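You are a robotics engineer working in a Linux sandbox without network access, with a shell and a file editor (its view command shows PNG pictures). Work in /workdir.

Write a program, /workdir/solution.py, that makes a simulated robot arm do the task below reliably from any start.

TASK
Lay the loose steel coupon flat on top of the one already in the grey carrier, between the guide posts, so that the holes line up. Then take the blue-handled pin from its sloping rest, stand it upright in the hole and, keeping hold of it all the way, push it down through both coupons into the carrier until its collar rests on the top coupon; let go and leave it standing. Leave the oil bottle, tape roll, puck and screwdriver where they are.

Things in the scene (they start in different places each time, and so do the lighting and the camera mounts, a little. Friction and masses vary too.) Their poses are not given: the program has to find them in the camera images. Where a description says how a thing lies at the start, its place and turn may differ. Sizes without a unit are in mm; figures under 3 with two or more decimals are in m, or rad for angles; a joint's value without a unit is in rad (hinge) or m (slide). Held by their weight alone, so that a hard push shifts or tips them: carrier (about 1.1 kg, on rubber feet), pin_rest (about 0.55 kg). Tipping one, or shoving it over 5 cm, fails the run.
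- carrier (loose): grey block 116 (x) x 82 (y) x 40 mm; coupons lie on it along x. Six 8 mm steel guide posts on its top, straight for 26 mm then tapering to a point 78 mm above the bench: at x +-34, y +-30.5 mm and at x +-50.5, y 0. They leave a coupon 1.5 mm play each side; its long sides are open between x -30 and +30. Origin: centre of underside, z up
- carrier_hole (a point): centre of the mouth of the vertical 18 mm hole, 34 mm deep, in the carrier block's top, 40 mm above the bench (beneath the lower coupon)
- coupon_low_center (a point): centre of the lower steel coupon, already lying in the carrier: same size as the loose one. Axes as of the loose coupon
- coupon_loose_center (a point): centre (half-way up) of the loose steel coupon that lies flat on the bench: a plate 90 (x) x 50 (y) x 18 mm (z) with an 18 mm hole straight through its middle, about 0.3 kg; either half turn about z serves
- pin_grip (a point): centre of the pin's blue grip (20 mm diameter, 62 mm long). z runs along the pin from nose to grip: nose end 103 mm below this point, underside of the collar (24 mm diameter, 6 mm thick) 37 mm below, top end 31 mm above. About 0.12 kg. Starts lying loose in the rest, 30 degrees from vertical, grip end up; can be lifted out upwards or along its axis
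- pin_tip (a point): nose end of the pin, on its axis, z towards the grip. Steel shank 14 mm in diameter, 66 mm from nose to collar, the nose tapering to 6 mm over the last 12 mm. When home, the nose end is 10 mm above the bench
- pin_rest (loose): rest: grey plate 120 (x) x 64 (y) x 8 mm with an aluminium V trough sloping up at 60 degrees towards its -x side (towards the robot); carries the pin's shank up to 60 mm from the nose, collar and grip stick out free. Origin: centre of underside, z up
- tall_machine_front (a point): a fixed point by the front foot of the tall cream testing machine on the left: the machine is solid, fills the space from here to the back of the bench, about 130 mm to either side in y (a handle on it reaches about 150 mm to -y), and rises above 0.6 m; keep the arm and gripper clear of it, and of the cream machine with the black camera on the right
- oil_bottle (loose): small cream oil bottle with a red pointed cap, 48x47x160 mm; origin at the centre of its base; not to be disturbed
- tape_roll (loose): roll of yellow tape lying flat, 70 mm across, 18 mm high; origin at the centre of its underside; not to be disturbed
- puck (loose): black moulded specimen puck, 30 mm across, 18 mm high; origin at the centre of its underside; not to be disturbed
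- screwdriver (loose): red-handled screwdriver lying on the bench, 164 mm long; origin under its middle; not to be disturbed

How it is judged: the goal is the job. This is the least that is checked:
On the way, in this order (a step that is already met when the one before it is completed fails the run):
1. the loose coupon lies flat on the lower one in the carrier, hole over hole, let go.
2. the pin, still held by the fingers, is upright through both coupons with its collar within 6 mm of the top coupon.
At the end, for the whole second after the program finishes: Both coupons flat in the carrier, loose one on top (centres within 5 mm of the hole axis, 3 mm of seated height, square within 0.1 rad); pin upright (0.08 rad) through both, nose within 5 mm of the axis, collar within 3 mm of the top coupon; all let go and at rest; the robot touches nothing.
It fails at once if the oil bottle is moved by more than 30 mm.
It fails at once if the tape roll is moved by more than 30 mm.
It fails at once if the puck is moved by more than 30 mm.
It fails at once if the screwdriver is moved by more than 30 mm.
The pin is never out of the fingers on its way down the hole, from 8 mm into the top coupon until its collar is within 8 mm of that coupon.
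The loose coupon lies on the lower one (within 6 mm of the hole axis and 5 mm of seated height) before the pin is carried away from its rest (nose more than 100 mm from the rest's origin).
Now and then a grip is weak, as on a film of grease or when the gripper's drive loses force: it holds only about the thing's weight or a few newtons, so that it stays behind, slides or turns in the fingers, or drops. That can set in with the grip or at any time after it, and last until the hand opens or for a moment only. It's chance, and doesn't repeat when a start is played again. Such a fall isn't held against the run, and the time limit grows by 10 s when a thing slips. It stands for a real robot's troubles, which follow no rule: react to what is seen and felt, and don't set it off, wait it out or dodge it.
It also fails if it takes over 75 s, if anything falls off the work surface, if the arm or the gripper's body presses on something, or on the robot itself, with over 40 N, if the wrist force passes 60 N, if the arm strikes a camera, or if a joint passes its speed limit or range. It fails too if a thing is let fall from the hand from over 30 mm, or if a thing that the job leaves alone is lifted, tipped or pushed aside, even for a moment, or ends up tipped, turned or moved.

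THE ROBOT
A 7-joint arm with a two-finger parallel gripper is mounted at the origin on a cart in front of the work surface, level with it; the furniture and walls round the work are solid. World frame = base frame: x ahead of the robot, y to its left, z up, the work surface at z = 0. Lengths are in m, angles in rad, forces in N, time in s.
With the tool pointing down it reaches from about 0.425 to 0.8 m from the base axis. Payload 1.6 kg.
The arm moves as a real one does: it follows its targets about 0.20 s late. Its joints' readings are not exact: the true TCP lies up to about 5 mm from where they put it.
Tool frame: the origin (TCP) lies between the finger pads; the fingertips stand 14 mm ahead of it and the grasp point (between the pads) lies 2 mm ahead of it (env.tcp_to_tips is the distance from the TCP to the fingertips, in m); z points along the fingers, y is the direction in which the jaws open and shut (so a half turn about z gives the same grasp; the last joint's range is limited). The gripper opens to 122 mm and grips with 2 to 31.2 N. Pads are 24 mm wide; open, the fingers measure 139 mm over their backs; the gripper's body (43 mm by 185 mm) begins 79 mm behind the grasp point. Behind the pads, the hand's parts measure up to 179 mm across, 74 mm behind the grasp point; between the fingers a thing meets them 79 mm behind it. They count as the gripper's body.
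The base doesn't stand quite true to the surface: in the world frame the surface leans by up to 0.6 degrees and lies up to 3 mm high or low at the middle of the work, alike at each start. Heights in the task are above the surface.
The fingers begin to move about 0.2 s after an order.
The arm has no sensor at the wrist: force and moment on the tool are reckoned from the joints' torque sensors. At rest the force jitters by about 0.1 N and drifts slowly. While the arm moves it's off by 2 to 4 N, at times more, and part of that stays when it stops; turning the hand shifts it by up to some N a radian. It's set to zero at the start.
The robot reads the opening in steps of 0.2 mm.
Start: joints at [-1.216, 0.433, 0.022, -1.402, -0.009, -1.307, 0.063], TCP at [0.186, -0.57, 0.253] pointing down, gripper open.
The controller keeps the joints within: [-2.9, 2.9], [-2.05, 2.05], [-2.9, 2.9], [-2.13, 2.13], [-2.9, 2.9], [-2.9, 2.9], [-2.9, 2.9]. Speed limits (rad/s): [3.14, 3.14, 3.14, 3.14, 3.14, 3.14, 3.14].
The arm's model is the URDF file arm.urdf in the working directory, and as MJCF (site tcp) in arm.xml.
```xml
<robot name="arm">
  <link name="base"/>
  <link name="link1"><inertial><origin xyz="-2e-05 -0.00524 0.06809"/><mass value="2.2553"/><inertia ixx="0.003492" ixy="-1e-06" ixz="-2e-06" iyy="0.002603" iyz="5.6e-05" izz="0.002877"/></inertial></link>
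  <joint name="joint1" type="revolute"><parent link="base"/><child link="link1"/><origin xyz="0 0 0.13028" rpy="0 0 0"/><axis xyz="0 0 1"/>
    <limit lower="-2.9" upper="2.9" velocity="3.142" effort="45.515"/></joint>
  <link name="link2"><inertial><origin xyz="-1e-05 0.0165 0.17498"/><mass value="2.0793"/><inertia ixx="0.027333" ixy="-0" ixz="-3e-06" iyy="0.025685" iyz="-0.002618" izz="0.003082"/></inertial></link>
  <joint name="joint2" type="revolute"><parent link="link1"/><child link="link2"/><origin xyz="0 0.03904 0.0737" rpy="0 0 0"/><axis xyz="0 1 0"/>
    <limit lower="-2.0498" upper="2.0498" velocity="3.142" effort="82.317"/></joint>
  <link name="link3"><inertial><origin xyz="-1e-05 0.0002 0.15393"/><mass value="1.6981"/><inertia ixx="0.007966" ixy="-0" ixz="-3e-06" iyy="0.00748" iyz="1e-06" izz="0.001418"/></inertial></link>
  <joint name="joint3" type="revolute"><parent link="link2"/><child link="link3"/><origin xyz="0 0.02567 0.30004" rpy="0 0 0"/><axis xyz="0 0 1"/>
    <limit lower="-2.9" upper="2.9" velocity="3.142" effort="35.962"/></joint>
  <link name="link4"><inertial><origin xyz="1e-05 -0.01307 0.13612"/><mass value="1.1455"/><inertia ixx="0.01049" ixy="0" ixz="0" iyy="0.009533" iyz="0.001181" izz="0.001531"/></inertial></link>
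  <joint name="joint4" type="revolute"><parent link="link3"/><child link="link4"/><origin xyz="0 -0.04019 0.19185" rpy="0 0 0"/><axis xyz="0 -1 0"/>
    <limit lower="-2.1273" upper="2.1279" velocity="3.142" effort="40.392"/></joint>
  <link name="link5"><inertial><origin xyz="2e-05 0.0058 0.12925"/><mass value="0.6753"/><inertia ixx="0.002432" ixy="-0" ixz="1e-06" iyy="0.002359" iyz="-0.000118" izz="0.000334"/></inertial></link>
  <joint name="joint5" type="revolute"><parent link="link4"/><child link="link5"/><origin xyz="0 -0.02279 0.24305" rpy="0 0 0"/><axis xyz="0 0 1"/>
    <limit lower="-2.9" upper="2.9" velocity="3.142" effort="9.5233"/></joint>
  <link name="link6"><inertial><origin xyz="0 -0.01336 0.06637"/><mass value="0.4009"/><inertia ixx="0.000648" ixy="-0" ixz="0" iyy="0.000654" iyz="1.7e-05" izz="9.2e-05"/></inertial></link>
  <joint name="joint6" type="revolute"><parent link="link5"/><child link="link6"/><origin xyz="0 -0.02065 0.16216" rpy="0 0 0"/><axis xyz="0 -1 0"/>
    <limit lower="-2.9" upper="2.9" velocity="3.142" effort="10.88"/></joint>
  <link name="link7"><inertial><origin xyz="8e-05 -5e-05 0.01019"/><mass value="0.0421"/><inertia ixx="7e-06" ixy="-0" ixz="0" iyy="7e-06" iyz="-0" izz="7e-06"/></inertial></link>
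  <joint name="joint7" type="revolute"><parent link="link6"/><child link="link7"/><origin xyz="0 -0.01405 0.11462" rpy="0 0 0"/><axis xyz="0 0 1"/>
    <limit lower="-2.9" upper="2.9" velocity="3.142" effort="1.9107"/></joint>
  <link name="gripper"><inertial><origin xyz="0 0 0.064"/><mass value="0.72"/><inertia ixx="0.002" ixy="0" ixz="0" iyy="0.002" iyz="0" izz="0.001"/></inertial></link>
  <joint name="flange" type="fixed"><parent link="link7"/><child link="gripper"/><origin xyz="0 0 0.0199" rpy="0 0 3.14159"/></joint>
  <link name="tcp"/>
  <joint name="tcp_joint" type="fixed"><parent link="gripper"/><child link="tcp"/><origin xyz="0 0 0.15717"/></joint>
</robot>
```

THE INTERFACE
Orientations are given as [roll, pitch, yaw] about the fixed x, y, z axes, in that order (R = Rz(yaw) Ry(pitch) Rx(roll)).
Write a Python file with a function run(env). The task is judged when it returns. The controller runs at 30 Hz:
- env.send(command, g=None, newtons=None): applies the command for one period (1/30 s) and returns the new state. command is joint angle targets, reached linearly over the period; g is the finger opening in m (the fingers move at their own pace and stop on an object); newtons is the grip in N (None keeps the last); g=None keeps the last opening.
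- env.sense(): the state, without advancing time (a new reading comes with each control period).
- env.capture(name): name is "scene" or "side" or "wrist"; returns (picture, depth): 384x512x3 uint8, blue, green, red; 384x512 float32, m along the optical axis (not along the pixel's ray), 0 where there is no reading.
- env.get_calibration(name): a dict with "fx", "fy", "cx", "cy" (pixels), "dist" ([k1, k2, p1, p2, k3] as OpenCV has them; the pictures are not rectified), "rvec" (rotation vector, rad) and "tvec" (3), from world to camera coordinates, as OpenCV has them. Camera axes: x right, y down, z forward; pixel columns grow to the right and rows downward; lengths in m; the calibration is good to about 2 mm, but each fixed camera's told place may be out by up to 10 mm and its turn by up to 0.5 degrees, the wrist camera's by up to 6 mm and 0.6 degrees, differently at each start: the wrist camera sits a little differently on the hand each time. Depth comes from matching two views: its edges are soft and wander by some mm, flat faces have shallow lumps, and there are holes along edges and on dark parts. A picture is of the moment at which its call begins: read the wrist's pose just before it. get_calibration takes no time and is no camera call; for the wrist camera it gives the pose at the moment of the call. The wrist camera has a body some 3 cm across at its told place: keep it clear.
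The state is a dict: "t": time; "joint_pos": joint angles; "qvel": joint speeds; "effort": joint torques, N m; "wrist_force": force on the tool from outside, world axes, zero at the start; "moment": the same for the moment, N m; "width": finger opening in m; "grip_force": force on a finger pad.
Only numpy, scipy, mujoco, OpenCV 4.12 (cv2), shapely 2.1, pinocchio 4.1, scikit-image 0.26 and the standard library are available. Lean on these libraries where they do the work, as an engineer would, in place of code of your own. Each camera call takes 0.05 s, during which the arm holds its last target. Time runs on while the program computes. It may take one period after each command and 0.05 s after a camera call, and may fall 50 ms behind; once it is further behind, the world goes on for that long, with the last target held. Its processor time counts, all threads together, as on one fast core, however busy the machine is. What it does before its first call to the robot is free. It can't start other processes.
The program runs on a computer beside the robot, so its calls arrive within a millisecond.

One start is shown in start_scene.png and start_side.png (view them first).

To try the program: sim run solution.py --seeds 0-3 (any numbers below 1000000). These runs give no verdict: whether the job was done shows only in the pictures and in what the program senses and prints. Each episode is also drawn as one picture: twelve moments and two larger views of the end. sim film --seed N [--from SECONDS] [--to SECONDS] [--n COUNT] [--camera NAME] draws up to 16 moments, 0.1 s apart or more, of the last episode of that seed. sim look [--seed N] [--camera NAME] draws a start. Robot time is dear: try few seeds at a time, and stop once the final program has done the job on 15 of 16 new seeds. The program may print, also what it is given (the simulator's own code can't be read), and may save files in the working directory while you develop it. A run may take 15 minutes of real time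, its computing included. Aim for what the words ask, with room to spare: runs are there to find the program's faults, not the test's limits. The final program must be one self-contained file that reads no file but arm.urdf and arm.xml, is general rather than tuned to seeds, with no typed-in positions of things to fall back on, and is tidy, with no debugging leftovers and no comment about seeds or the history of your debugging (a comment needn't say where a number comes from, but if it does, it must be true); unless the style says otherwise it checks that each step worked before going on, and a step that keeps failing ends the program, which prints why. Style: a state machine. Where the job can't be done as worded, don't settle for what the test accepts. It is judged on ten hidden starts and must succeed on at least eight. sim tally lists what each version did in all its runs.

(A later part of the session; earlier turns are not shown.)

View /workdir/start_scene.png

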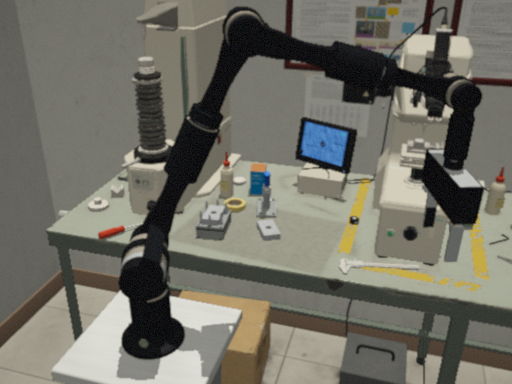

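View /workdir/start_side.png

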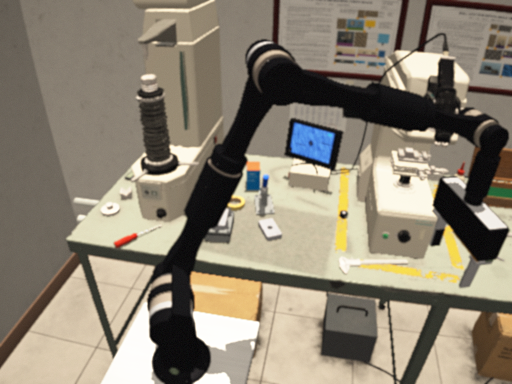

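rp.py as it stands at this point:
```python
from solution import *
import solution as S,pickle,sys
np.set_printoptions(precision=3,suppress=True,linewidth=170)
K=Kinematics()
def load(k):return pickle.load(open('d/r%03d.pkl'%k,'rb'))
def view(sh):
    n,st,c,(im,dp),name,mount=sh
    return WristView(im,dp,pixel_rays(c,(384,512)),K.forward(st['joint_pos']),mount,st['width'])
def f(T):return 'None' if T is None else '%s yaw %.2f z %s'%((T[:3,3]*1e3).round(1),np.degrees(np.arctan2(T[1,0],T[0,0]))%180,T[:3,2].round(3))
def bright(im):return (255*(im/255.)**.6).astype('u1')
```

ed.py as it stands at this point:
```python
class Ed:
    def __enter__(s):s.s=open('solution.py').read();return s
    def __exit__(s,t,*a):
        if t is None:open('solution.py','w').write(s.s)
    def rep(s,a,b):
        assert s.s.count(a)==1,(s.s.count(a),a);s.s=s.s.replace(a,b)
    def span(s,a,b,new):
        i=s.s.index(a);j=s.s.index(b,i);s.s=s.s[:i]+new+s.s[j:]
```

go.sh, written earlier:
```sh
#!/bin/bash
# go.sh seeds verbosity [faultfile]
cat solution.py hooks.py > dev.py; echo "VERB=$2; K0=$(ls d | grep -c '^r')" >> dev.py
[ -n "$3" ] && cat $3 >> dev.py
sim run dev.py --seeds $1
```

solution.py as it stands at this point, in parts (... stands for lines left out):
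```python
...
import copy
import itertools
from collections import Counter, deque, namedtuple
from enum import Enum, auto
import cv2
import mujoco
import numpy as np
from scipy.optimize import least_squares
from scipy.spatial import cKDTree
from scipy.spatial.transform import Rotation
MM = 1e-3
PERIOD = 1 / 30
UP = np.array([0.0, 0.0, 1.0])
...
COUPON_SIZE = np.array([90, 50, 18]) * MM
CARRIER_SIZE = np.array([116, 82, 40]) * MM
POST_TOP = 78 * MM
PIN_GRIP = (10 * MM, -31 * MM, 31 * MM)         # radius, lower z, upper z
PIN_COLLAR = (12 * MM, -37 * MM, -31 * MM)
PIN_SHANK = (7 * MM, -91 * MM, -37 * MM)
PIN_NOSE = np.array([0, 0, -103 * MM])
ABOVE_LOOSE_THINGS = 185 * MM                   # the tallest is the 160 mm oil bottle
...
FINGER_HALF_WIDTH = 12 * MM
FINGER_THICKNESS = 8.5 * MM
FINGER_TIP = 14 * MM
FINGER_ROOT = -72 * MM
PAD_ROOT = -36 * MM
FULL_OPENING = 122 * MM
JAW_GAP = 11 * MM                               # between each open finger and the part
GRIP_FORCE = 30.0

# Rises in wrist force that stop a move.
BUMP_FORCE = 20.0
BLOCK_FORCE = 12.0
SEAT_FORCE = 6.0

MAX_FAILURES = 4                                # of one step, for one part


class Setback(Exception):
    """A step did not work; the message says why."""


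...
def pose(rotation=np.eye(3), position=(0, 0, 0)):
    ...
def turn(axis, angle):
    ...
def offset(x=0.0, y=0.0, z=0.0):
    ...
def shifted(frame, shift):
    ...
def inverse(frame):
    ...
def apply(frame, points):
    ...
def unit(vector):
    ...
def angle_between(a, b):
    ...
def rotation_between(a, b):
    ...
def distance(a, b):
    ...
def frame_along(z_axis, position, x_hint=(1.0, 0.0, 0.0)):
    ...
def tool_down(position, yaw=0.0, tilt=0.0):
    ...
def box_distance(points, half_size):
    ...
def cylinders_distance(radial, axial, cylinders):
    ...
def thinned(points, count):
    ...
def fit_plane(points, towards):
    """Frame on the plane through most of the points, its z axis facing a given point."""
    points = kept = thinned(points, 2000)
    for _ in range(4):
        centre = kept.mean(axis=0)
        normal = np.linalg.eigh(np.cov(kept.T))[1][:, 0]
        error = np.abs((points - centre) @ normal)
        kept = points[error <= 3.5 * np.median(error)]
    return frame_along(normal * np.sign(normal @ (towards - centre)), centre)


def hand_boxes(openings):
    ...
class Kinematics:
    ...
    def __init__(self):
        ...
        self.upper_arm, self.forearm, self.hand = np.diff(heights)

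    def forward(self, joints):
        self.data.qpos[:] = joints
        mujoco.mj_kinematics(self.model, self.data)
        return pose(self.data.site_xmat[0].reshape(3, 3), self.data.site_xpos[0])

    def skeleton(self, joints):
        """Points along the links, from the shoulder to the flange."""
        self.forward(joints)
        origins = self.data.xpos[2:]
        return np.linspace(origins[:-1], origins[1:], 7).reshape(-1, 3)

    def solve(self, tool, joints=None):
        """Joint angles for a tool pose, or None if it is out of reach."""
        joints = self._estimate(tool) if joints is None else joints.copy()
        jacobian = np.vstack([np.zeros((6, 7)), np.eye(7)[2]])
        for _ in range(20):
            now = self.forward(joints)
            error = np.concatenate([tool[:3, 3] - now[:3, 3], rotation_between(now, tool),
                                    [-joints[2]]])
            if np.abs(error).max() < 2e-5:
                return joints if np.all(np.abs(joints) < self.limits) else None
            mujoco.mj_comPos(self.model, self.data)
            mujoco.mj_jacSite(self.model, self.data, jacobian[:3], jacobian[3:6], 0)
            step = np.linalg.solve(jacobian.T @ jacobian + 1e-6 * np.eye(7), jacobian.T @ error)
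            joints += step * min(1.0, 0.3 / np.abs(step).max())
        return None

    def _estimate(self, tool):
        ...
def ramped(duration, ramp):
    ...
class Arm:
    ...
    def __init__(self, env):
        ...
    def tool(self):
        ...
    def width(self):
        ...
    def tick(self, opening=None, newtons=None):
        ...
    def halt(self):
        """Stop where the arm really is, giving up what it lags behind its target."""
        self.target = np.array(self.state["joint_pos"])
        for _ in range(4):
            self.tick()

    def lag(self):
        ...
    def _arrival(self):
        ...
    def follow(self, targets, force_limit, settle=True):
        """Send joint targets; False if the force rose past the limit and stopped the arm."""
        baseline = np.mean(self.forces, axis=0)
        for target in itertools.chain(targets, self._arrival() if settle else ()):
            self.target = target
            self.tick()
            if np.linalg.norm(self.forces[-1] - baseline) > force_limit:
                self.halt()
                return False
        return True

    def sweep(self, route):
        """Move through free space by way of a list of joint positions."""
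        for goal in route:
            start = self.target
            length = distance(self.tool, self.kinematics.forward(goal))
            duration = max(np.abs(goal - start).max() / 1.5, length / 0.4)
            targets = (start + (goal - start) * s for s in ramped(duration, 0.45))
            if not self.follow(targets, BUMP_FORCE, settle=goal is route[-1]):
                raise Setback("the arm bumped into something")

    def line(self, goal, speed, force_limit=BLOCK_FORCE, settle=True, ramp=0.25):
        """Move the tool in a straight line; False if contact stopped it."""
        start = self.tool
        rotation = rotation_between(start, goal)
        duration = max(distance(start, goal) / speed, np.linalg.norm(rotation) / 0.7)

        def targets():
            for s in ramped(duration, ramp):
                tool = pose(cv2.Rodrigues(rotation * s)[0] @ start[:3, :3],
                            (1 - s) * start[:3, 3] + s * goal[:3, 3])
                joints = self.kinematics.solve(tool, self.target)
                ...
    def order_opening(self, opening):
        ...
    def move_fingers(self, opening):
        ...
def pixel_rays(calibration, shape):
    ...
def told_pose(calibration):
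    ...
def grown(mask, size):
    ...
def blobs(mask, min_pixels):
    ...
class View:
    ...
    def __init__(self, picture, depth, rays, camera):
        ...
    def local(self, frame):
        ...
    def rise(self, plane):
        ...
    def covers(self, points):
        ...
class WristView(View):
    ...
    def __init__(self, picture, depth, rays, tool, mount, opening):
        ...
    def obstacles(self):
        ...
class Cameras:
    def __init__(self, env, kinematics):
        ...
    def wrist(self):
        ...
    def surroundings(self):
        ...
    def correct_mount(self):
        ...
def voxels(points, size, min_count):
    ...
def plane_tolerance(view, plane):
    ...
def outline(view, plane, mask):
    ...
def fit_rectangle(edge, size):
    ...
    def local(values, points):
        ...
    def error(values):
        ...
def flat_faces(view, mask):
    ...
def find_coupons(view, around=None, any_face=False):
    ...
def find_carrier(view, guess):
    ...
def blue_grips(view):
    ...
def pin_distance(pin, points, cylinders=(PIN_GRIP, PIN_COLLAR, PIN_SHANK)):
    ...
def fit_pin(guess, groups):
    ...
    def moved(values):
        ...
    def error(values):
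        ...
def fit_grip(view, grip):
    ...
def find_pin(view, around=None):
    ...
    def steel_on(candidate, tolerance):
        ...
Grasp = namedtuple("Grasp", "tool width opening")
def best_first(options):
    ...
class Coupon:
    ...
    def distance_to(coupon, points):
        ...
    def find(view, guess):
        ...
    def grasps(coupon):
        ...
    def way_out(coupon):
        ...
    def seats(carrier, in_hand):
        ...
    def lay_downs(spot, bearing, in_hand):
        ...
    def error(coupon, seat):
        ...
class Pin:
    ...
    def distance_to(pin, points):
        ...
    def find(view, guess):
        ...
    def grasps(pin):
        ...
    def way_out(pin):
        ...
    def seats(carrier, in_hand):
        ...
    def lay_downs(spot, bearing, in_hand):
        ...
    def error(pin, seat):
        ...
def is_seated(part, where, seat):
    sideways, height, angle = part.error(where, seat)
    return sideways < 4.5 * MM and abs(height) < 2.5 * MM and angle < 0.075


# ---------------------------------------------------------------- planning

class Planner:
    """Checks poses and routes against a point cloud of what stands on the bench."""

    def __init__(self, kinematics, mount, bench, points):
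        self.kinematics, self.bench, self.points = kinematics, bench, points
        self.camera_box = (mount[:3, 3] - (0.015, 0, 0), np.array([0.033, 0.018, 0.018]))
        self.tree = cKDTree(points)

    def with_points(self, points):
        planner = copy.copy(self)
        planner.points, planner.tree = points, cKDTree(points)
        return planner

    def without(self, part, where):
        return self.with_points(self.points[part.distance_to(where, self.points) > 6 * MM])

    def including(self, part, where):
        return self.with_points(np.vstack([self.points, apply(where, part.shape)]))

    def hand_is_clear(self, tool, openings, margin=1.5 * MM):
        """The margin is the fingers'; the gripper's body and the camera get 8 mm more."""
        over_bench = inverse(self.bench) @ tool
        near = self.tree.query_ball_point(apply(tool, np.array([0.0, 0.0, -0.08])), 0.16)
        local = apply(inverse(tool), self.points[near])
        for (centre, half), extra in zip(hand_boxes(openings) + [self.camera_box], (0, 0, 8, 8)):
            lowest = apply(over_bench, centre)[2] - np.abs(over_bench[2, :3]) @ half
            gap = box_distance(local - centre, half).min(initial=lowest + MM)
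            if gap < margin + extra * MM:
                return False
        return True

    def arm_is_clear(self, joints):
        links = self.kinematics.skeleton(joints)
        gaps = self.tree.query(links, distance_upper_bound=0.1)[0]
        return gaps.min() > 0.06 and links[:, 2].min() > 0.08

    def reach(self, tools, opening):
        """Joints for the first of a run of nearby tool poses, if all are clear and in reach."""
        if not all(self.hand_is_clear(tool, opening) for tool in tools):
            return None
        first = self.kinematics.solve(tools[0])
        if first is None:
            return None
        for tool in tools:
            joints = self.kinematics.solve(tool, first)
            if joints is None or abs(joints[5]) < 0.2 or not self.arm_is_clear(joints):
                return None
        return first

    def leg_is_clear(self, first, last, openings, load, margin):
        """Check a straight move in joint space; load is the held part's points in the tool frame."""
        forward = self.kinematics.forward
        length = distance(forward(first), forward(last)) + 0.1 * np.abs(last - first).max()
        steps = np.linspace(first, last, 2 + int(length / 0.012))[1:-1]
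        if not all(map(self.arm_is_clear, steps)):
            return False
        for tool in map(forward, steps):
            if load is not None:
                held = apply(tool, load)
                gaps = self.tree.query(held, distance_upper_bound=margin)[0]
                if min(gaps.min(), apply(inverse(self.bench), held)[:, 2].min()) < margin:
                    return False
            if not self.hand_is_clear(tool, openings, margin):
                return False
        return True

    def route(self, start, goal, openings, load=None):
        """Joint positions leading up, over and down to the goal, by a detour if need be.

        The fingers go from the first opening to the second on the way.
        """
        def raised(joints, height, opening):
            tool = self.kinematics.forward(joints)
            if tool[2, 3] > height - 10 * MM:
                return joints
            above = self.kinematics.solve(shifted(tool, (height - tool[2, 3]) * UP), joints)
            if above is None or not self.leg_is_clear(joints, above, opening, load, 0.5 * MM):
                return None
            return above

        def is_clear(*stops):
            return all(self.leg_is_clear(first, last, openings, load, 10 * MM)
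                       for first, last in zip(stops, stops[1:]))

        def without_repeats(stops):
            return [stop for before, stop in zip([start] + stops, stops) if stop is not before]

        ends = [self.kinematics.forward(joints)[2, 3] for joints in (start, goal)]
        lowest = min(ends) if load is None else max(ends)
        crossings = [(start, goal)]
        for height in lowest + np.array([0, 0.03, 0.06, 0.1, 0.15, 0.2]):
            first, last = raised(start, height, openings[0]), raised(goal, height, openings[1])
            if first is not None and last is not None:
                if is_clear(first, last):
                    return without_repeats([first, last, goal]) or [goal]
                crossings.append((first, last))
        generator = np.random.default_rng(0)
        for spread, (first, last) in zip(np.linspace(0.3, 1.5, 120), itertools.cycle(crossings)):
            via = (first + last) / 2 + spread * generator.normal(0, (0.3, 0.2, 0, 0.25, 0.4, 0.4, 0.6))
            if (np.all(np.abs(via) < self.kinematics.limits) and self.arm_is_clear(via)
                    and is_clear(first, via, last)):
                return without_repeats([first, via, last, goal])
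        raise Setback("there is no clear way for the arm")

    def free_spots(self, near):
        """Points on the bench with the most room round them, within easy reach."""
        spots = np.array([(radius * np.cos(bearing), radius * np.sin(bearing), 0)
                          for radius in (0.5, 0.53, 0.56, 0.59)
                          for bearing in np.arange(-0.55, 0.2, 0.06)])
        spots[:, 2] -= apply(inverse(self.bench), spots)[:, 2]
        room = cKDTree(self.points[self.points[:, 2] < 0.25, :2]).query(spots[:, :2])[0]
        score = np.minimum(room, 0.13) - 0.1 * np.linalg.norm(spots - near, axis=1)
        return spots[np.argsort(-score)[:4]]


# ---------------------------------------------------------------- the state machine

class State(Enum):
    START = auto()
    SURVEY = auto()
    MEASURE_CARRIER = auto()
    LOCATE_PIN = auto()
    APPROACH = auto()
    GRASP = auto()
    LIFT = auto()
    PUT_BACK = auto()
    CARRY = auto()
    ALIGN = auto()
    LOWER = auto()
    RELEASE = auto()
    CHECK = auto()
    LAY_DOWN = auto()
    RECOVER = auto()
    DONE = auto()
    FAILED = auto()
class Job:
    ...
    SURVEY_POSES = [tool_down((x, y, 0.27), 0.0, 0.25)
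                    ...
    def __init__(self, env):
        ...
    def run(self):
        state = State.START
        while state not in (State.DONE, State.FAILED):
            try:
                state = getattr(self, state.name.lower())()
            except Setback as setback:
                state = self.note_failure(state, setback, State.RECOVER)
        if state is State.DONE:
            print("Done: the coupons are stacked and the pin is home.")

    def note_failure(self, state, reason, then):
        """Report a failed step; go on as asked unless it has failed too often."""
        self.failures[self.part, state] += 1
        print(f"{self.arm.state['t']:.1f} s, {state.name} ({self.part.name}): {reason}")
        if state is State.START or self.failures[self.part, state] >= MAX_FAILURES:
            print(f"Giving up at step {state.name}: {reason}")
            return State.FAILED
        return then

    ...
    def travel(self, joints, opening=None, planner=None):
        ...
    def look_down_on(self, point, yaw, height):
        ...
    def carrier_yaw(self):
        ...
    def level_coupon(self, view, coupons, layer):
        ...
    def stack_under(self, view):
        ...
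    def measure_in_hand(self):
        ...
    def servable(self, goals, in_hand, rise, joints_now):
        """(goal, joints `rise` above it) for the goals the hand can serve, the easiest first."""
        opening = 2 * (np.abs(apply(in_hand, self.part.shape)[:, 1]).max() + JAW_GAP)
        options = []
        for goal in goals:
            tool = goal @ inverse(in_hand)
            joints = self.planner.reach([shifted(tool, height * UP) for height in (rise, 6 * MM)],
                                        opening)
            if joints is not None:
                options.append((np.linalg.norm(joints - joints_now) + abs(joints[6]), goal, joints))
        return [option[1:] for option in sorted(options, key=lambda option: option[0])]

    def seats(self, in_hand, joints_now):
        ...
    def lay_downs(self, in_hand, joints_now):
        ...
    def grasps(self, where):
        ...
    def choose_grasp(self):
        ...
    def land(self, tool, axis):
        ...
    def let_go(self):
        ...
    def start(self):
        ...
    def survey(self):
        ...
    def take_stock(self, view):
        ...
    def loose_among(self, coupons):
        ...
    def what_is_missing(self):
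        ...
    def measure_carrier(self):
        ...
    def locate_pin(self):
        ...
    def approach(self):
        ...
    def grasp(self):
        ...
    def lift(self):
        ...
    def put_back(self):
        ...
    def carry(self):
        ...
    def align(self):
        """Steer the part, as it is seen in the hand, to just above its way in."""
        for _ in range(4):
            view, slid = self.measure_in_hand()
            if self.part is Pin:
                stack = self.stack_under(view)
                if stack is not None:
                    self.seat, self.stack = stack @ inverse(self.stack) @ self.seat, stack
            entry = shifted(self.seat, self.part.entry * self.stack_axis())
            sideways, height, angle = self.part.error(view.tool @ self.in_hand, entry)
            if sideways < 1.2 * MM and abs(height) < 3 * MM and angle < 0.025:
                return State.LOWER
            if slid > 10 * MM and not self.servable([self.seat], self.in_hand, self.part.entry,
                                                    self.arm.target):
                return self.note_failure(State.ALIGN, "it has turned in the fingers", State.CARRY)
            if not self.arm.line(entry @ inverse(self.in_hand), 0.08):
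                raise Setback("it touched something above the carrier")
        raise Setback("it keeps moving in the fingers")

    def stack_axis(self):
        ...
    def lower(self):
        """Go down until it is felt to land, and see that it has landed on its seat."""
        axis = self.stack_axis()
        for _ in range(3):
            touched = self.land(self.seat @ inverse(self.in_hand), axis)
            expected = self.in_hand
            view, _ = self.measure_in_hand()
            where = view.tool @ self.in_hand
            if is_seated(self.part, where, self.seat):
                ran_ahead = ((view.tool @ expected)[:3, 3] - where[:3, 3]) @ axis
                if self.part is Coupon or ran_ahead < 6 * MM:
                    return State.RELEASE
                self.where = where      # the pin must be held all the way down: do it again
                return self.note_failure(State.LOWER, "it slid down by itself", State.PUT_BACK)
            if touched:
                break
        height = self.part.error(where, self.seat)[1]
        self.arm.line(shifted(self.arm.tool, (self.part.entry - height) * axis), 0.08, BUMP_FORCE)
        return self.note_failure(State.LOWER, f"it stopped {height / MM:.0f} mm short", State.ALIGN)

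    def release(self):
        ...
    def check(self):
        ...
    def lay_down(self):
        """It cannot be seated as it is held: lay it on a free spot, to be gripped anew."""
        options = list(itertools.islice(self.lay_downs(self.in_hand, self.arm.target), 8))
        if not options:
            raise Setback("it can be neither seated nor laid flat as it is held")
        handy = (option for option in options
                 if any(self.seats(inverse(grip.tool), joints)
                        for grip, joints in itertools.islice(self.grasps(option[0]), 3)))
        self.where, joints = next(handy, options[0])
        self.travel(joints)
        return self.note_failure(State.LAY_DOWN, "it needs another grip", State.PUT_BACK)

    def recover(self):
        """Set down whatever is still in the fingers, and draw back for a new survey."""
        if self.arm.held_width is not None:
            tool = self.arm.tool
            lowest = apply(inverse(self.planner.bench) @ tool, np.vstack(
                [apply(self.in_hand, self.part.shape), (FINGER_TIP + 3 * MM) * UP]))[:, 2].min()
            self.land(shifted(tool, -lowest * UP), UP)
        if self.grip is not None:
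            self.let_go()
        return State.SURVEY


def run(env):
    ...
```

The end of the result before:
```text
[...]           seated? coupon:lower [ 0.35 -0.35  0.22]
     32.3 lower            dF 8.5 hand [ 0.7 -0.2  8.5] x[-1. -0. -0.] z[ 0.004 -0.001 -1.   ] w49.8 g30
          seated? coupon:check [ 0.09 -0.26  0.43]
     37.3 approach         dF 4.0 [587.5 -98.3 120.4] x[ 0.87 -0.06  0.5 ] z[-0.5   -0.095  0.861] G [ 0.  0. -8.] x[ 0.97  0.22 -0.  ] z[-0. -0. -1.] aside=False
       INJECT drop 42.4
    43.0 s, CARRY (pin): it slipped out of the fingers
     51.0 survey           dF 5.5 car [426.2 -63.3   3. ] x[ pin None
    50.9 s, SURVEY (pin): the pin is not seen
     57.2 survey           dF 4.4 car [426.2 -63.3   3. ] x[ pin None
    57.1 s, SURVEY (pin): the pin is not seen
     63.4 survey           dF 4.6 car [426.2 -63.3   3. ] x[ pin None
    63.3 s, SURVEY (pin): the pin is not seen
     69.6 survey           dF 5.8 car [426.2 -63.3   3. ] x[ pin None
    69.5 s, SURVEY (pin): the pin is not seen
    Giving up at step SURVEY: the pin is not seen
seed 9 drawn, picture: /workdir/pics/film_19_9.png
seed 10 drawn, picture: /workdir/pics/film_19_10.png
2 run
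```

```bash
cd /workdir; sim film --seed 10 --from 42.4 --to 44.4 --n 12 --camera side;  cp $(ls -t pics/part_*|head -1) d/m2.png
cat > t11.py <<'E'
from rp import *
log,shots=load(65941);ims=[]
for s in shots:
    if s[4]=='pin:align' or (s[4] in('pin:lift','pin:locate_pin') and s[1]['t']>30):
        v=view(s);p=find_pin(v);print(round(s[1]['t'],1),s[4],f(p),'hand',f(inverse(v.tool)@p),[f(c) for c in find_coupons(v) if c[2,3]>.06]);ims.append(bright(s[3][0]))
ims=(ims+[ims[0]*0]*6)[:6]
cv2.imwrite('d/m.png',np.vstack([np.hstack(ims[:3]),np.hstack(ims[3:])]))
E
python t11.py
```

View /workdir/d/m.png

View /workdir/d/m2.png

```text
picture: /workdir/pics/part_4_10.png
36.0 pin:locate_pin [354.9 -54.5  17.3] yaw 87.14 z [-0.995  0.05   0.089] hand [-71.4  17.5  83.8] yaw 86.93 z [-0.995  0.053 -0.09 ] []
52.4 pin:lift [ 441.5 -235.3   51.3] yaw 171.50 z [-0.149 -0.983  0.109] hand [-4.2  0.1 12. ] yaw 89.62 z [-0.854 -0.002 -0.52 ] []
55.5 pin:align [533.9 -67.4 227.6] yaw 179.97 z [-0.023 -0.007  1.   ] hand [-3.7  0.2 12.2] yaw 49.72 z [-0.865 -0.002 -0.502] []
57.0 pin:align [533.8 -68.6 189.9] yaw 0.00 z [-0.002 -0.001  1.   ] hand [-4.   0.4 12.1] yaw 49.64 z [-0.866  0.002 -0.501] ['[538.6 -53.4  70.8] yaw 9.93 z [-0.006 -0.003  1.   ]']
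58.2 pin:align [535.9 -68.5 188.3] yaw 0.01 z [0.004 0.005 1.   ] hand [-3.8  0.3 12.2] yaw 49.51 z [-0.865 -0.    -0.502] ['[538.8 -53.3  70.7] yaw 10.02 z [-0.006 -0.005  1.   ]']
59.4 pin:align [536.9 -68.  188.9] yaw 0.00 z [0.001 0.001 1.   ] hand [-3.8  0.3 12.2] yaw 49.53 z [-0.865 -0.    -0.501] ['[538.8 -53.3  70.8] yaw 9.65 z [-0.004 -0.004  1.   ]']
```

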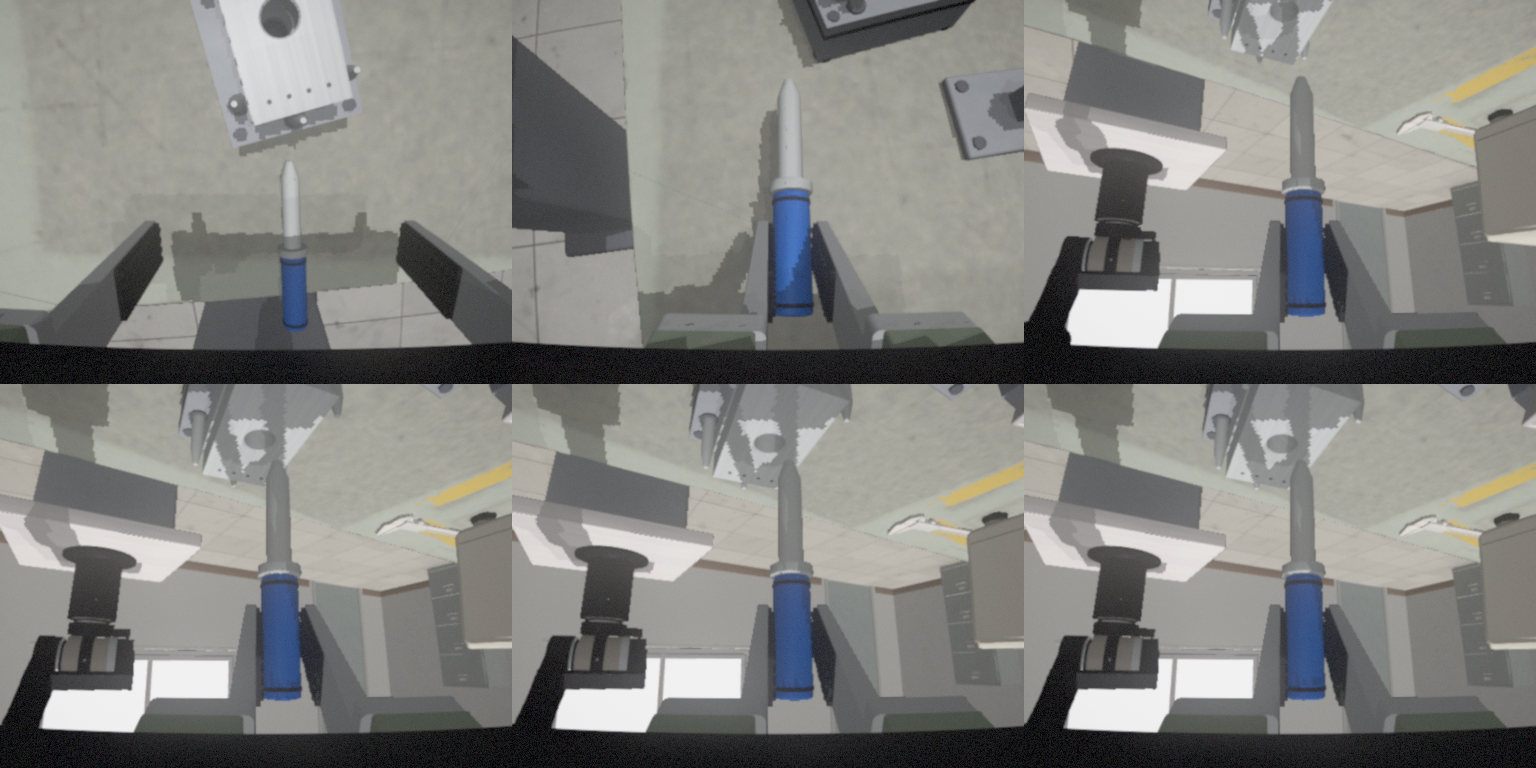

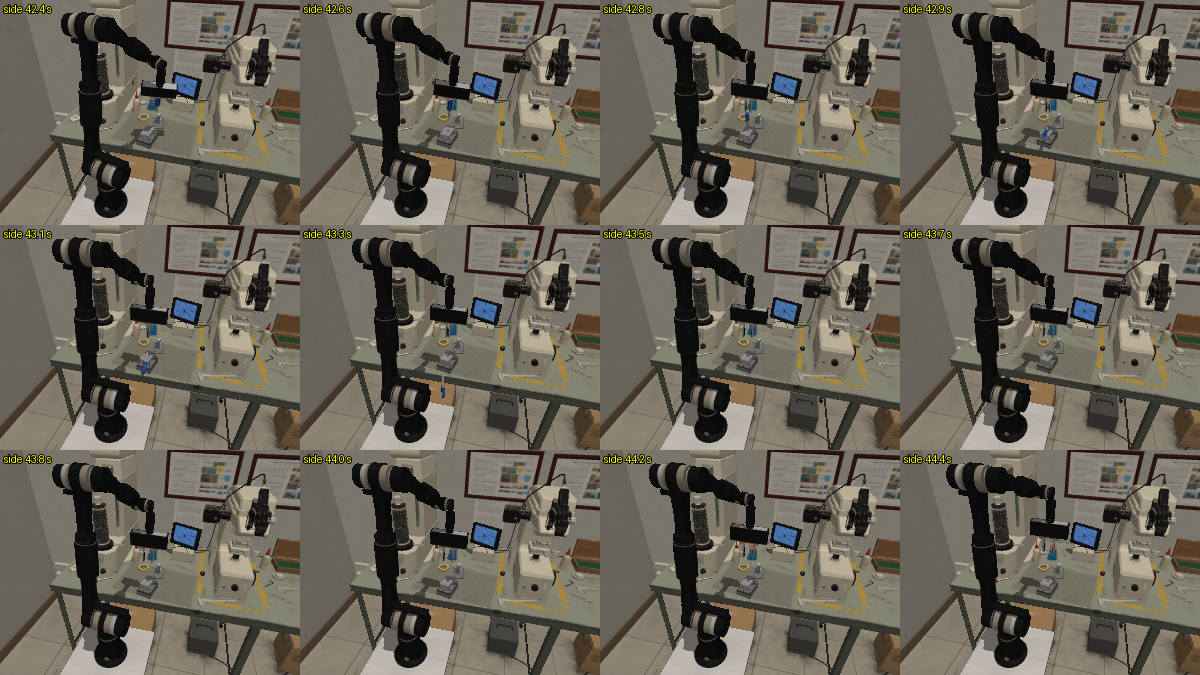

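```bash
cd /workdir; cat > t12.py <<'E'
from rp import *
log,shots=load(65941)
for q,s,n in [l for l in log if 52<l[1]['t']<60.5][::9]:
    print('%.2f'%s['t'],n,q,(s['joint_pos']-q),((K.forward(s['joint_pos'])-K.forward(q))[:3,3]*1e3).round(1),s['wrist_force'].round(1),s['effort'].round(1))
for s in shots:
    if s[4]=='pin:align':print(f(view(s).bench))
E
python t12.py
```

```text
52.03 pin:lift [-0.65   0.578 -0.    -1.747  0.435 -1.08  -2.332] [-0.     0.013 -0.    -0.006  0.004  0.014 -0.006] [-1.1  0.6 -8.8] [-3.9  0.8 -2.3] [  3.  -27.5  -0.6   9.7  -0.2  -0.7  -0.2]
52.33 pin:lift [-0.65   0.577 -0.    -1.746  0.435 -1.081 -2.331] [-0.     0.001 -0.    -0.001  0.     0.001 -0.   ] [-0.4  0.  -0.7] [-4.6  0.9 -2.4] [  3.1 -27.9  -0.2  10.2  -0.1  -0.6  -0.2]
52.79 pin:carry [-0.624  0.587  0.    -1.736  0.394 -1.154 -2.22 ] [-0.025 -0.01  -0.    -0.009  0.035  0.064 -0.096] [ 10.4 -15.4  -1.2] [-2.9  1.5 -3.1] [  2.5 -24.1  -0.7  10.   -0.3  -0.8  -0.2]
53.09 pin:carry [-0.526  0.625  0.    -1.699  0.24  -1.429 -1.799] [-0.071 -0.035 -0.    -0.023  0.097  0.173 -0.263] [ 32.1 -28.1 -10.3] [-1.9  0.3 -1.4] [  2.7 -13.3  -0.5   8.5  -0.2  -1.1  -0. ]
53.39 pin:carry [-0.436  0.66   0.    -1.665  0.099 -1.681 -1.413] [-0.054 -0.033 -0.    -0.02   0.088  0.154 -0.231] [ 25.5  -7.3 -20.4] [-3.   2.  -1.9] [  1.7 -13.8  -1.2   8.7  -0.6  -1.6  -0.1]
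53.69 pin:carry [-0.42   0.666  0.    -1.656  0.078 -1.717 -1.358] [-0.009 -0.016 -0.    -0.006  0.024  0.026 -0.035] [ 4.5  2.  -0.6] [-2.   1.9 -1.8] [  1.2 -13.9  -1.6   8.   -0.7  -2.   -0.1]
53.99 pin:carry [-0.252  0.73   0.    -1.482 -0.067 -1.841 -1.091] [-0.134 -0.052 -0.009 -0.127  0.098  0.091 -0.193] [-51.1 -14.5 -13.4] [-5.8 -0.1 -1.6] [  5.6 -13.6   0.    9.4  -0.3  -1.8  -0.1]
54.29 pin:carry [ 0.005  0.827  0.    -1.215 -0.289 -2.031 -0.683] [-0.174 -0.066 -0.002 -0.169  0.145  0.122 -0.257] [-64.6 -44.3 -29.3] [-3.3  1.2 -3.1] [  2.9 -16.7  -1.3   9.1  -1.   -2.3  -0.1]
54.59 pin:carry [ 0.147  0.881  0.    -1.068 -0.411 -2.136 -0.457] [-0.071 -0.032  0.    -0.076  0.071  0.057 -0.116] [-22.6 -27.1 -15.7] [-3.4  2.3 -2.6] [ -3.3 -18.8  -2.    9.4  -1.3  -2.3  -0.2]
54.89 pin:carry [ 0.148  0.881  0.    -1.067 -0.412 -2.137 -0.455] [-0.018 -0.006 -0.009 -0.006  0.008  0.004 -0.003] [ -3.3 -11.6   1.5] [-2.2  2.3 -4.4] [  5.6 -19.4  -1.2  10.4  -1.2  -2.3  -0.5]
55.19 pin:carry [ 0.148  0.881  0.    -1.067 -0.412 -2.137 -0.455] [-0.017 -0.002 -0.011  0.     0.002  0.     0.   ] [ -1.9 -12.4   2.6] [-2.9  2.5 -4.8] [ 14.5 -17.6   4.9  10.1  -1.7  -2.3  -0.3]
55.61 pin:align [ 0.148  0.881 -0.    -1.067 -0.412 -2.136 -0.455] [-0.018 -0.001 -0.007  0.001  0.001  0.     0.   ] [ -1.4 -12.2   1.9] [-2.4  2.2 -3.8] [ 19.2 -15.3   9.7   9.   -1.7  -2.3  -0.3]
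55.91 pin:align [ 0.149  0.901  0.    -1.081 -0.408 -2.115 -0.441] [-0.02  -0.015 -0.005  0.016 -0.003 -0.017 -0.01 ] [  0.1 -12.3  15.3] [-2.7  0.7 -2.1] [ 20.4 -13.5  11.    3.7  -1.2  -1.1  -0.1]
56.21 pin:align [ 0.15   0.923  0.    -1.093 -0.405 -2.094 -0.427] [-0.021 -0.011 -0.005  0.008 -0.002 -0.011 -0.007] [ -0.8 -13.   10.7] [-2.8  2.3 -2.3] [ 20.2 -14.5  10.6   3.7  -0.9  -1.1  -0.2]
56.51 pin:align [ 0.15   0.923  0.    -1.093 -0.405 -2.094 -0.427] [-0.021 -0.001 -0.005  0.001 -0.    -0.001 -0.   ] [ -1.4 -13.3   1.6] [-2.4  2.1 -3.4] [ 20.5 -15.2  10.6   3.8  -0.9  -1.3  -0.2]
56.81 pin:align [ 0.15   0.923  0.    -1.093 -0.405 -2.094 -0.427] [-0.021 -0.    -0.005  0.     0.    -0.    -0.   ] [ -1.5 -13.3   1. ] [-3.   2.  -3.5] [ 20.5 -15.2  10.6   3.8  -0.9  -1.3  -0.2]
57.23 pin:align [ 0.15   0.924  0.    -1.091 -0.405 -2.094 -0.427] [-0.021 -0.001 -0.005 -0.001  0.     0.001  0.   ] [ -1.9 -13.5   0.7] [-2.3  1.7 -3.1] [ 20.7 -15.1  10.6   3.6  -0.9  -1.2  -0.2]
57.53 pin:align [ 0.152  0.929  0.    -1.079 -0.406 -2.102 -0.428] [-0.023 -0.001 -0.005 -0.012 -0.     0.004  0.001] [ -4.7 -15.   -1.3] [-3.   2.1 -2.3] [ 21.6 -15.6  10.7   9.8  -1.2  -2.1  -0.2]
57.83 pin:align [ 0.152  0.929  0.    -1.079 -0.406 -2.102 -0.428] [-0.023  0.003 -0.006 -0.007 -0.002  0.001  0.001] [ -3.4 -15.1  -1.5] [-3.7  2.4 -2.6] [ 21.3 -19.   10.5  12.8  -0.8  -2.1  -0.4]
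58.13 pin:align [ 0.152  0.929  0.    -1.079 -0.406 -2.102 -0.428] [-0.023  0.004 -0.006 -0.003 -0.001  0.     0.   ] [ -2.4 -15.   -1.5] [-2.9  1.8 -3.2] [ 21.8 -24.4  10.7  13.9  -0.3  -2.3  -0.4]
58.58 pin:align [ 0.152  0.93   0.    -1.076 -0.405 -2.103 -0.43 ] [-0.023  0.003 -0.006 -0.002 -0.001  0.001  0.002] [ -2.1 -14.8  -1.4] [-2.8  3.4 -3.4] [ 20.6 -32.6  10.2  14.2  -0.2  -2.2  -0.5]
58.88 pin:align [ 0.152  0.93   0.    -1.076 -0.405 -2.103 -0.43 ] [-0.023  0.003 -0.006 -0.    -0.     0.     0.   ] [ -1.7 -14.6  -0.9] [-3.3  3.7 -3.3] [ 20.4 -37.   10.2  14.3  -0.3  -2.2  -0.5]
59.18 pin:align [ 0.152  0.93   0.    -1.076 -0.405 -2.103 -0.43 ] [-0.023  0.003 -0.006 -0.    -0.    -0.    -0.   ] [ -1.7 -14.5  -0.9] [-3.3  3.3 -3.6] [ 20.6 -41.8  10.2  14.4  -0.2  -2.2  -0.5]
59.64 pin:align [ 0.152  0.93  -0.    -1.076 -0.405 -2.103 -0.43 ] [-0.023  0.001 -0.005  0.002  0.001  0.    -0.   ] [ -1.1 -14.4   0.2] [-3.2  3.5 -4. ] [ 20.4 -45.   10.1  13.6  -0.3  -2.3  -0.6]
59.94 pin:align [ 0.152  0.93  -0.    -1.076 -0.405 -2.104 -0.43 ] [-0.023  0.    -0.005  0.002  0.001  0.    -0.   ] [ -1.  -14.3   1. ] [-3.1  3.1 -4.4] [ 20.7 -45.   10.2  13.2  -0.5  -2.3  -0.5]
60.24 pin:align [ 0.152  0.93  -0.    -1.076 -0.405 -2.104 -0.43 ] [-0.023 -0.    -0.005  0.002  0.001  0.    -0.   ] [ -1.  -14.3   1.1] [-3.2  3.3 -4.4] [ 20.7 -45.   10.2  11.6  -0.9  -2.3  -0.5]
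[ 400.1 -166.8    2.9] yaw 180.00 z [-0.001 -0.003  1.   ]
[ 417.9 -147.2    2.9] yaw 180.00 z [-0.002 -0.004  1.   ]
[ 417.2 -143.4    3. ] yaw 180.00 z [-0.    -0.004  1.   ]
[ 418.  -144.3    3. ] yaw 180.00 z [-0.001 -0.004  1.   ]
```

```bash
cd /workdir; cat > t12.py <<'E'
from rp import *
log,shots=load(65941);P=np.load('d/c65941.npy');T=cKDTree(P)
q,s,n=[l for l in log if l[1]['t']>56.5][0]
for qq in (q,s['joint_pos']):
    sk=K.skeleton(qq);d,i=T.query(sk);print(K.data.xpos[1:]);k=np.argsort(d)[:4];print(d[k],sk[k],P[i[k]])
ws=[s for s in shots if s[0]=='wrist']
W=np.vstack([view(s).obstacles() for s in ws[:4]]);W=W[(W[:,0]>.66)&(W[:,1]>.1)&(W[:,2]>.08)];print('wrist-seen wall',np.percentile(W[:,1],[1,50]),W[:,2].max())
W=P[(P[:,0]>.66)&(P[:,0]<.8)&(P[:,1]>.05)&(P[:,2]>.3)&(P[:,2]<.5)];print(np.percentile(W[:,1],[0,5,30]))
# torque residual against the model in clean runs
M,D=K.model,K.data
for k in (65941,56866,2766,61126):
    log,_=load(k);R=[]
    for q,s,n in log:
        D.qpos[:]=s['joint_pos'];D.qvel[:]=0;mujoco.mj_forward(M,D);R.append(s['effort']-D.qfrc_bias)
    R=np.array(R);t=np.array([l[1]['t'] for l in log])
    m=t<54.5 if k==65941 else t>0
    print(k,np.abs(R[m]).max(0).round(1),np.percentile(np.abs(R[m]),99,axis=0).round(1))
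    if k==65941:print(R[(t>54.4)&(t<55.6)][::3].round(1))
E
python t12.py; sim film --seed 9 --from 56 --to 56.1 --n 1 --camera side; cp $(ls -t pics/part_*|head -1) d/m2.png
```

View /workdir/d/m2.png

```text
[[ 0.     0.     0.13 ]
 [-0.006  0.039  0.204]
 [ 0.227  0.1    0.385]
 [ 0.384  0.083  0.501]
 [ 0.604  0.093  0.396]
 [ 0.756  0.097  0.334]
 [ 0.676  0.032  0.281]
 [ 0.661  0.023  0.271]]
[0.067 0.067 0.068 0.068] [[0.73  0.096 0.344]
 [0.705 0.096 0.355]
 [0.756 0.097 0.334]
 [0.756 0.097 0.334]] [[0.734 0.163 0.344]
 [0.71  0.162 0.36 ]
 [0.764 0.164 0.329]
 [0.764 0.164 0.329]]
[[ 0.     0.     0.13 ]
 [-0.005  0.039  0.204]
 [ 0.229  0.095  0.385]
 [ 0.385  0.075  0.501]
 [ 0.606  0.079  0.397]
 [ 0.757  0.079  0.335]
 [ 0.676  0.016  0.282]
 [ 0.661  0.007  0.272]]
[0.083 0.084 0.086 0.086] [[0.707 0.079 0.356]
 [0.732 0.079 0.345]
 [0.757 0.079 0.335]
 [0.757 0.079 0.335]] [[0.714 0.16  0.375]
 [0.734 0.163 0.344]
 [0.757 0.164 0.344]
 [0.757 0.164 0.344]]
wrist-seen wall [0.151 0.153] 0.1963118
[0.16  0.162 0.166]
65941 [ 6.4 14.8  3.6  6.1  1.5  1.2  0.7] [ 4.7 11.9  3.   5.2  0.8  0.9  0.5]
[[ 0.3  7.4 -0.   2.9 -0.6 -0.9 -0.3]
 [ 0.5  6.2  0.   2.6 -0.6 -1.  -0.2]
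 [-5.5  7.3 -1.3  2.4 -1.2 -0.9 -0.1]
 [ 0.6  6.5  0.2  4.7 -1.6 -1.  -0.2]
 [ 4.3  6.6  0.2  3.5 -0.9 -0.9 -0.3]
 [ 6.9  7.4  1.2  3.6 -0.7 -0.9 -0.4]
 [10.1  8.2  3.5  3.6 -0.7 -0.9 -0.3]
 [12.8  8.4  5.6  3.4 -0.8 -1.  -0.3]
 [15.5  9.1  7.9  3.3 -0.8 -1.  -0.3]
 [18.5  9.8  9.6  3.  -0.8 -1.  -0.3]
 [19.4 10.1 10.5  2.7 -0.8 -1.  -0.3]]
56866 [ 5.4 13.8  4.5  6.8  1.2  2.1  0.6] [ 4.5 11.6  3.9  5.2  1.   1.4  0.6]
2766 [ 9.1 15.   6.1  7.   2.8  2.9  1.6] [ 6.5 12.2  5.3  6.1  1.9  2.3  1.4]
61126 [ 6.2 12.7  2.7  4.2  1.7  1.   0.9] [ 4.3 10.1  2.4  3.7  1.1  0.7  0.7]
picture: /workdir/pics/part_5_9.png
```

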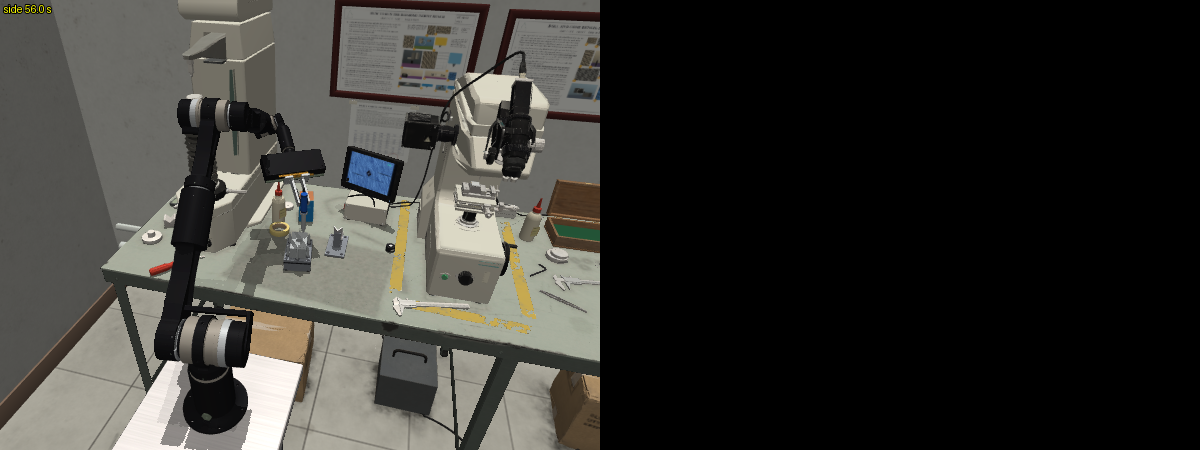

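```bash
cd /workdir; python - <<'E'
from ed import Ed
with Ed() as e:
    e.span("    def skeleton(self","    def solve(",'''    def skeleton(self, joints):
        """Points along the axes of the links, from the shoulder to the flange."""
        self.forward(joints)
        origins, axes = self.data.xpos[2:], self.data.xmat[2:, 2::3]
        lengths = self.model.body_pos[3:, 2:]
        return np.linspace(origins[:-1], origins[:-1] + lengths * axes[:-1], 9).reshape(-1, 3)

''')
    e.rep("SEAT_FORCE = 6.0\n","SEAT_FORCE = 6.0\nBUMP_TORQUE = 12.0                              # at the first joint, which carries no weight\n")
    e.rep("# Rises in wrist force that stop a move.\n","# Rises in wrist force (N), and a torque (N m), that stop a move.\n")
    e.rep("MAX_FAILURES = 4 ","LINK_CLEARANCE = 78 * MM                        # from a link's axis to anything seen\nMAX_FAILURES = 4 ")
    e.span("        baseline = np.mean(self.forces","    def line(",'''        baseline = np.mean(self.forces, axis=0)
        trail = deque([self.target], maxlen=12)
        for target in itertools.chain(targets, self._arrival() if settle else ()):
            if target is not self.target:
                trail.append(target)
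            self.target = target
            self.tick()
            if np.linalg.norm(self.forces[-1] - baseline) > force_limit:
                self.halt()
                return False
            if abs(self.state["effort"][0]) > BUMP_TORQUE:      # the wrist force misses these
                start = np.array(self.state["joint_pos"])
                for s in ramped(0.3, 0.2):
                    self.target = start + (trail[0] - start) * s
                    self.tick()
                raise Setback("the side of the arm touched something")
        return True

    def sweep(self, route):
        """Move through free space by way of a list of joint positions, gently if loaded."""
        joint_speed, tool_speed = (1.5, 0.4) if self.held_width is None else (1.1, 0.22)
        for goal in route:
            start = self.target
            length = distance(self.tool, self.kinematics.forward(goal))
            duration = max(np.abs(goal - start).max() / joint_speed, length / tool_speed)
            targets = (start + (goal - start) * s for s in ramped(duration, 0.45))
            if not self.follow(targets, BUMP_FORCE, settle=goal is route[-1]):
                raise Setback("the hand bumped into something")

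''')
    e.span("    def arm_is_clear(","    def reach(",'''    def arm_is_clear(self, joints):
        links = self.kinematics.skeleton(joints)
        gaps = self.tree.query(links, distance_upper_bound=LINK_CLEARANCE)[0]
        return np.isinf(gaps).all() and links[:, 2].min() > LINK_CLEARANCE

    def room(self, joints):
        """Spare room round the links and the gripper's body; more than 40 mm counts as 40."""
        centre, half = hand_boxes(0.0)[2]
        local = apply(inverse(self.kinematics.forward(joints)), self.points)
        to_links = self.tree.query(self.kinematics.skeleton(joints), distance_upper_bound=0.15)[0]
        return min(box_distance(local - centre, half).min(), to_links.min() - LINK_CLEARANCE, 0.04)

''')
    e.rep('''                options.append((np.linalg.norm(joints - joints_now) + abs(joints[6]), goal, joints))
''','''                cost = (np.linalg.norm(joints - joints_now) + abs(joints[6])
                        - 80 * self.planner.room(self.kinematics.solve(tool, joints, True)))
                options.append((cost, goal, joints))
''')
    e.rep('''                cost = (np.linalg.norm(joints - joints_now) + abs(joints[6])
                        - 80 * self.planner.room(self.kinematics.solve(tool, joints, True)))
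''','''                low = self.kinematics.solve(shifted(tool, 6 * MM * UP), joints)
                room = min(self.planner.room(joints), self.planner.room(low))
                cost = np.linalg.norm(joints - joints_now) + abs(joints[6]) - 80 * room
''')
    e.rep("    LAY_DOWN = auto()\n","    LAY_DOWN = auto()\n    TAKE_BACK = auto()\n")
    e.rep("self.note_failure(state, setback, State.RECOVER)","self.note_failure(state, setback, self.remedy(state))")
    e.rep('''    def note_failure(self''','''    def remedy(self, state):
        """The state to go to after a setback in the given one."""
        if self.arm.held_width is None or state in (State.PUT_BACK, State.TAKE_BACK, State.RECOVER):
            return State.RECOVER
        return State.PUT_BACK if state in (State.GRASP, State.LIFT) else State.TAKE_BACK

    def note_failure(self''')
    e.rep('''    def recover(self):''','''    def take_back(self):
        """Carry it back to where it was picked up, and start over."""
        tool = shifted(self.where @ inverse(self.in_hand), self.part.way_out(self.where))
        joints = self.planner.reach([tool], self.arm.width)
        if joints is None:
            raise Setback("it cannot be put back as it is held")
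        self.travel(joints)
        self.put_back()
        return State.SURVEY

    def recover(self):''')
    e.rep('''        self.where, joints = next(handy, options[0])
        self.travel(joints)
''','''        spot, joints = next(handy, options[0])
        self.travel(joints)
        self.where = spot
''')
    e.rep("        for _ in range(4):\n            view, slid","        for tolerance in np.array([1.2, 1.2, 1.6, 2.0]) * MM:\n            view, slid")
    e.rep("if sideways < 1.2 * MM and","if sideways < tolerance and")
    e.rep('raise Setback("it keeps moving in the fingers")','raise Setback("it does not come into line")')
    e.rep('''        return self.note_failure(State.LOWER, f"it stopped {height / MM:.0f} mm short", State.ALIGN)
''','''        retry = State.TAKE_BACK if self.failures[self.part, State.LOWER] == 1 else State.ALIGN
        return self.note_failure(State.LOWER, f"it stopped {height / MM:.0f} mm short", retry)
''')
E
cat > t13.py <<'E'
from rp import *
import glob
for c in sorted(glob.glob('d/c*.npy')):
    k=int(c[3:-4]);log,_=load(k);P=np.load(c);T=cKDTree(P[P[:,2]>.185])
    d=np.array([T.query(K.skeleton(l[1]['joint_pos']))[0].min() for l in log]);i=d.argmin()
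    e=np.array([abs(l[1]['effort'][0]) for l in log]);j=e.argmax()
    print(k,round(d[i],3),log[i][2],round(log[i][1]['t'],1),'| j1',round(e[j],1),log[j][2],round(log[j][1]['t'],1))
E
python t13.py; python t7.py | tail -36 | grep -c "ok"; echo "FAULTS=[drops(('pin:carry',aim(.04)))]" > fA.py; ./go.sh 9-9 0 fA.py
```

```text
2766 0.063 coupon:carry 14.4 | j1 9.1 coupon:carry 14.6
41017 0.057 pin:survey 54.5 | j1 14.8 pin:survey 71.0
42658 0.063 coupon:carry 14.4 | j1 8.8 coupon:carry 14.6
56866 0.096 coupon:start 0.1 | j1 5.4 coupon:approach 22.5
57953 0.102 coupon:measure_carrier 7.5 | j1 5.4 pin:locate_pin 32.3
61126 0.114 coupon:grasp 23.9 | j1 6.2 coupon:survey 5.8
65941 0.066 pin:carry 54.7 | j1 22.0 pin:recover 61.4
0
seed 9: ran (66.79 s, 2.14 s of it while the program computed)
  peaks (forces smoothed over 0.04 s; joint_speed as a share of its limit): {'wrist_N': 5.71, 'joint_speed': 0.44}
  printed:
    REC 59231
      7.1 survey           dF 5.5 car [537.2 -53.5   2.9] x[ pin [ 0.61 -0.16  0.12]
     10.4 approach         dF 2.6 [ 524.6 -278.1   11. ] x[0.96 0.29 0.  ] z[-0.002 -0.003  1.   ] G [ 0.   0.  10.7] x[ 0.98  0.   -0.21] z[-0.208 -0.    -0.978] aside=False
          seated? coupon:lower [ 0.27 -0.15  0.13]
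     19.6 lower            dF 7.6 hand [ 1.7  0.  10.5] x[ 0.98  0.   -0.2 ] z[-0.205  0.001 -0.979] w49.8 g30
          seated? coupon:check [ 0.64 -0.21  0.47]
     24.7 approach         dF 2.4 [ 612.9 -163.2  120.4] x[0.86 0.   0.51] z[-0.512 -0.007  0.859] G [ 0.  0. -8.] x[ 1.    0.01 -0.  ] z[ 0. -0. -1.] aside=False
       INJECT drop 30.2
    30.8 s, CARRY (pin): it slipped out of the fingers
     36.0 survey           dF 3.8 car [538.3 -53.3   3.1] x[ pin [ 0.36 -0.07  0.02]
     38.8 approach         dF 3.0 [358.7 -71.9  17.3] x[ 0.18 -0.88  0.44] z[-0.984 -0.154  0.091] G [  5.3  10.7 -54. ] x[ 0.  0. -1.] z[-0.445 -0.896 -0.   ] aside=True
    45.4 s, LAY_DOWN (pin): it needs another grip
     51.1 approach         dF 3.1 [ 441.2 -235.3   14. ] x[-0.6   0.67  0.45] z[0.744 0.668 0.   ] G [4.4 8.9 5.9] x[ 0.31  0.63 -0.71] z[-0.315 -0.633 -0.707] aside=False
          seated? pin:lower [ 0.13 -0.08  0.16]
     63.4 lower            dF 5.9 hand [-3.4  0.1 11.4] x[ 0.31  0.9  -0.32] z[-0.713 -0.002 -0.702] w19.2 g30
          seated? pin:check [ 0.54 -0.47  0.6 ]
    Done: the coupons are stacked and the pin is home.
seed 9 drawn, picture: /workdir/pics/film_20_9.png
1 run
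Traceback (most recent call last):
  File "/workdir/t7.py", line 16, in <module>
    seat,g=j.seats(ih,q)[0];print(q,g,K.forward(q),K.forward(g))
           ~~~~~~~^^^^^^
  File "/workdir/solution.py", line 1079, in seats
    return self.servable(seats, in_hand, self.part.hover, joints_now)
           ~~~~~~~~~~~~~^^^^^^^^^^^^^^^^^^^^^^^^^^^^^^^^^^^^^^^^^^^^^
  File "/workdir/solution.py", line 1071, in servable
    low = self.kinematics.solve(shifted(tool, 6 * MM * UP), joints)
          ^^^^^^^^^^^^^^^
AttributeError: 'J' object has no attribute 'kinematics'
```

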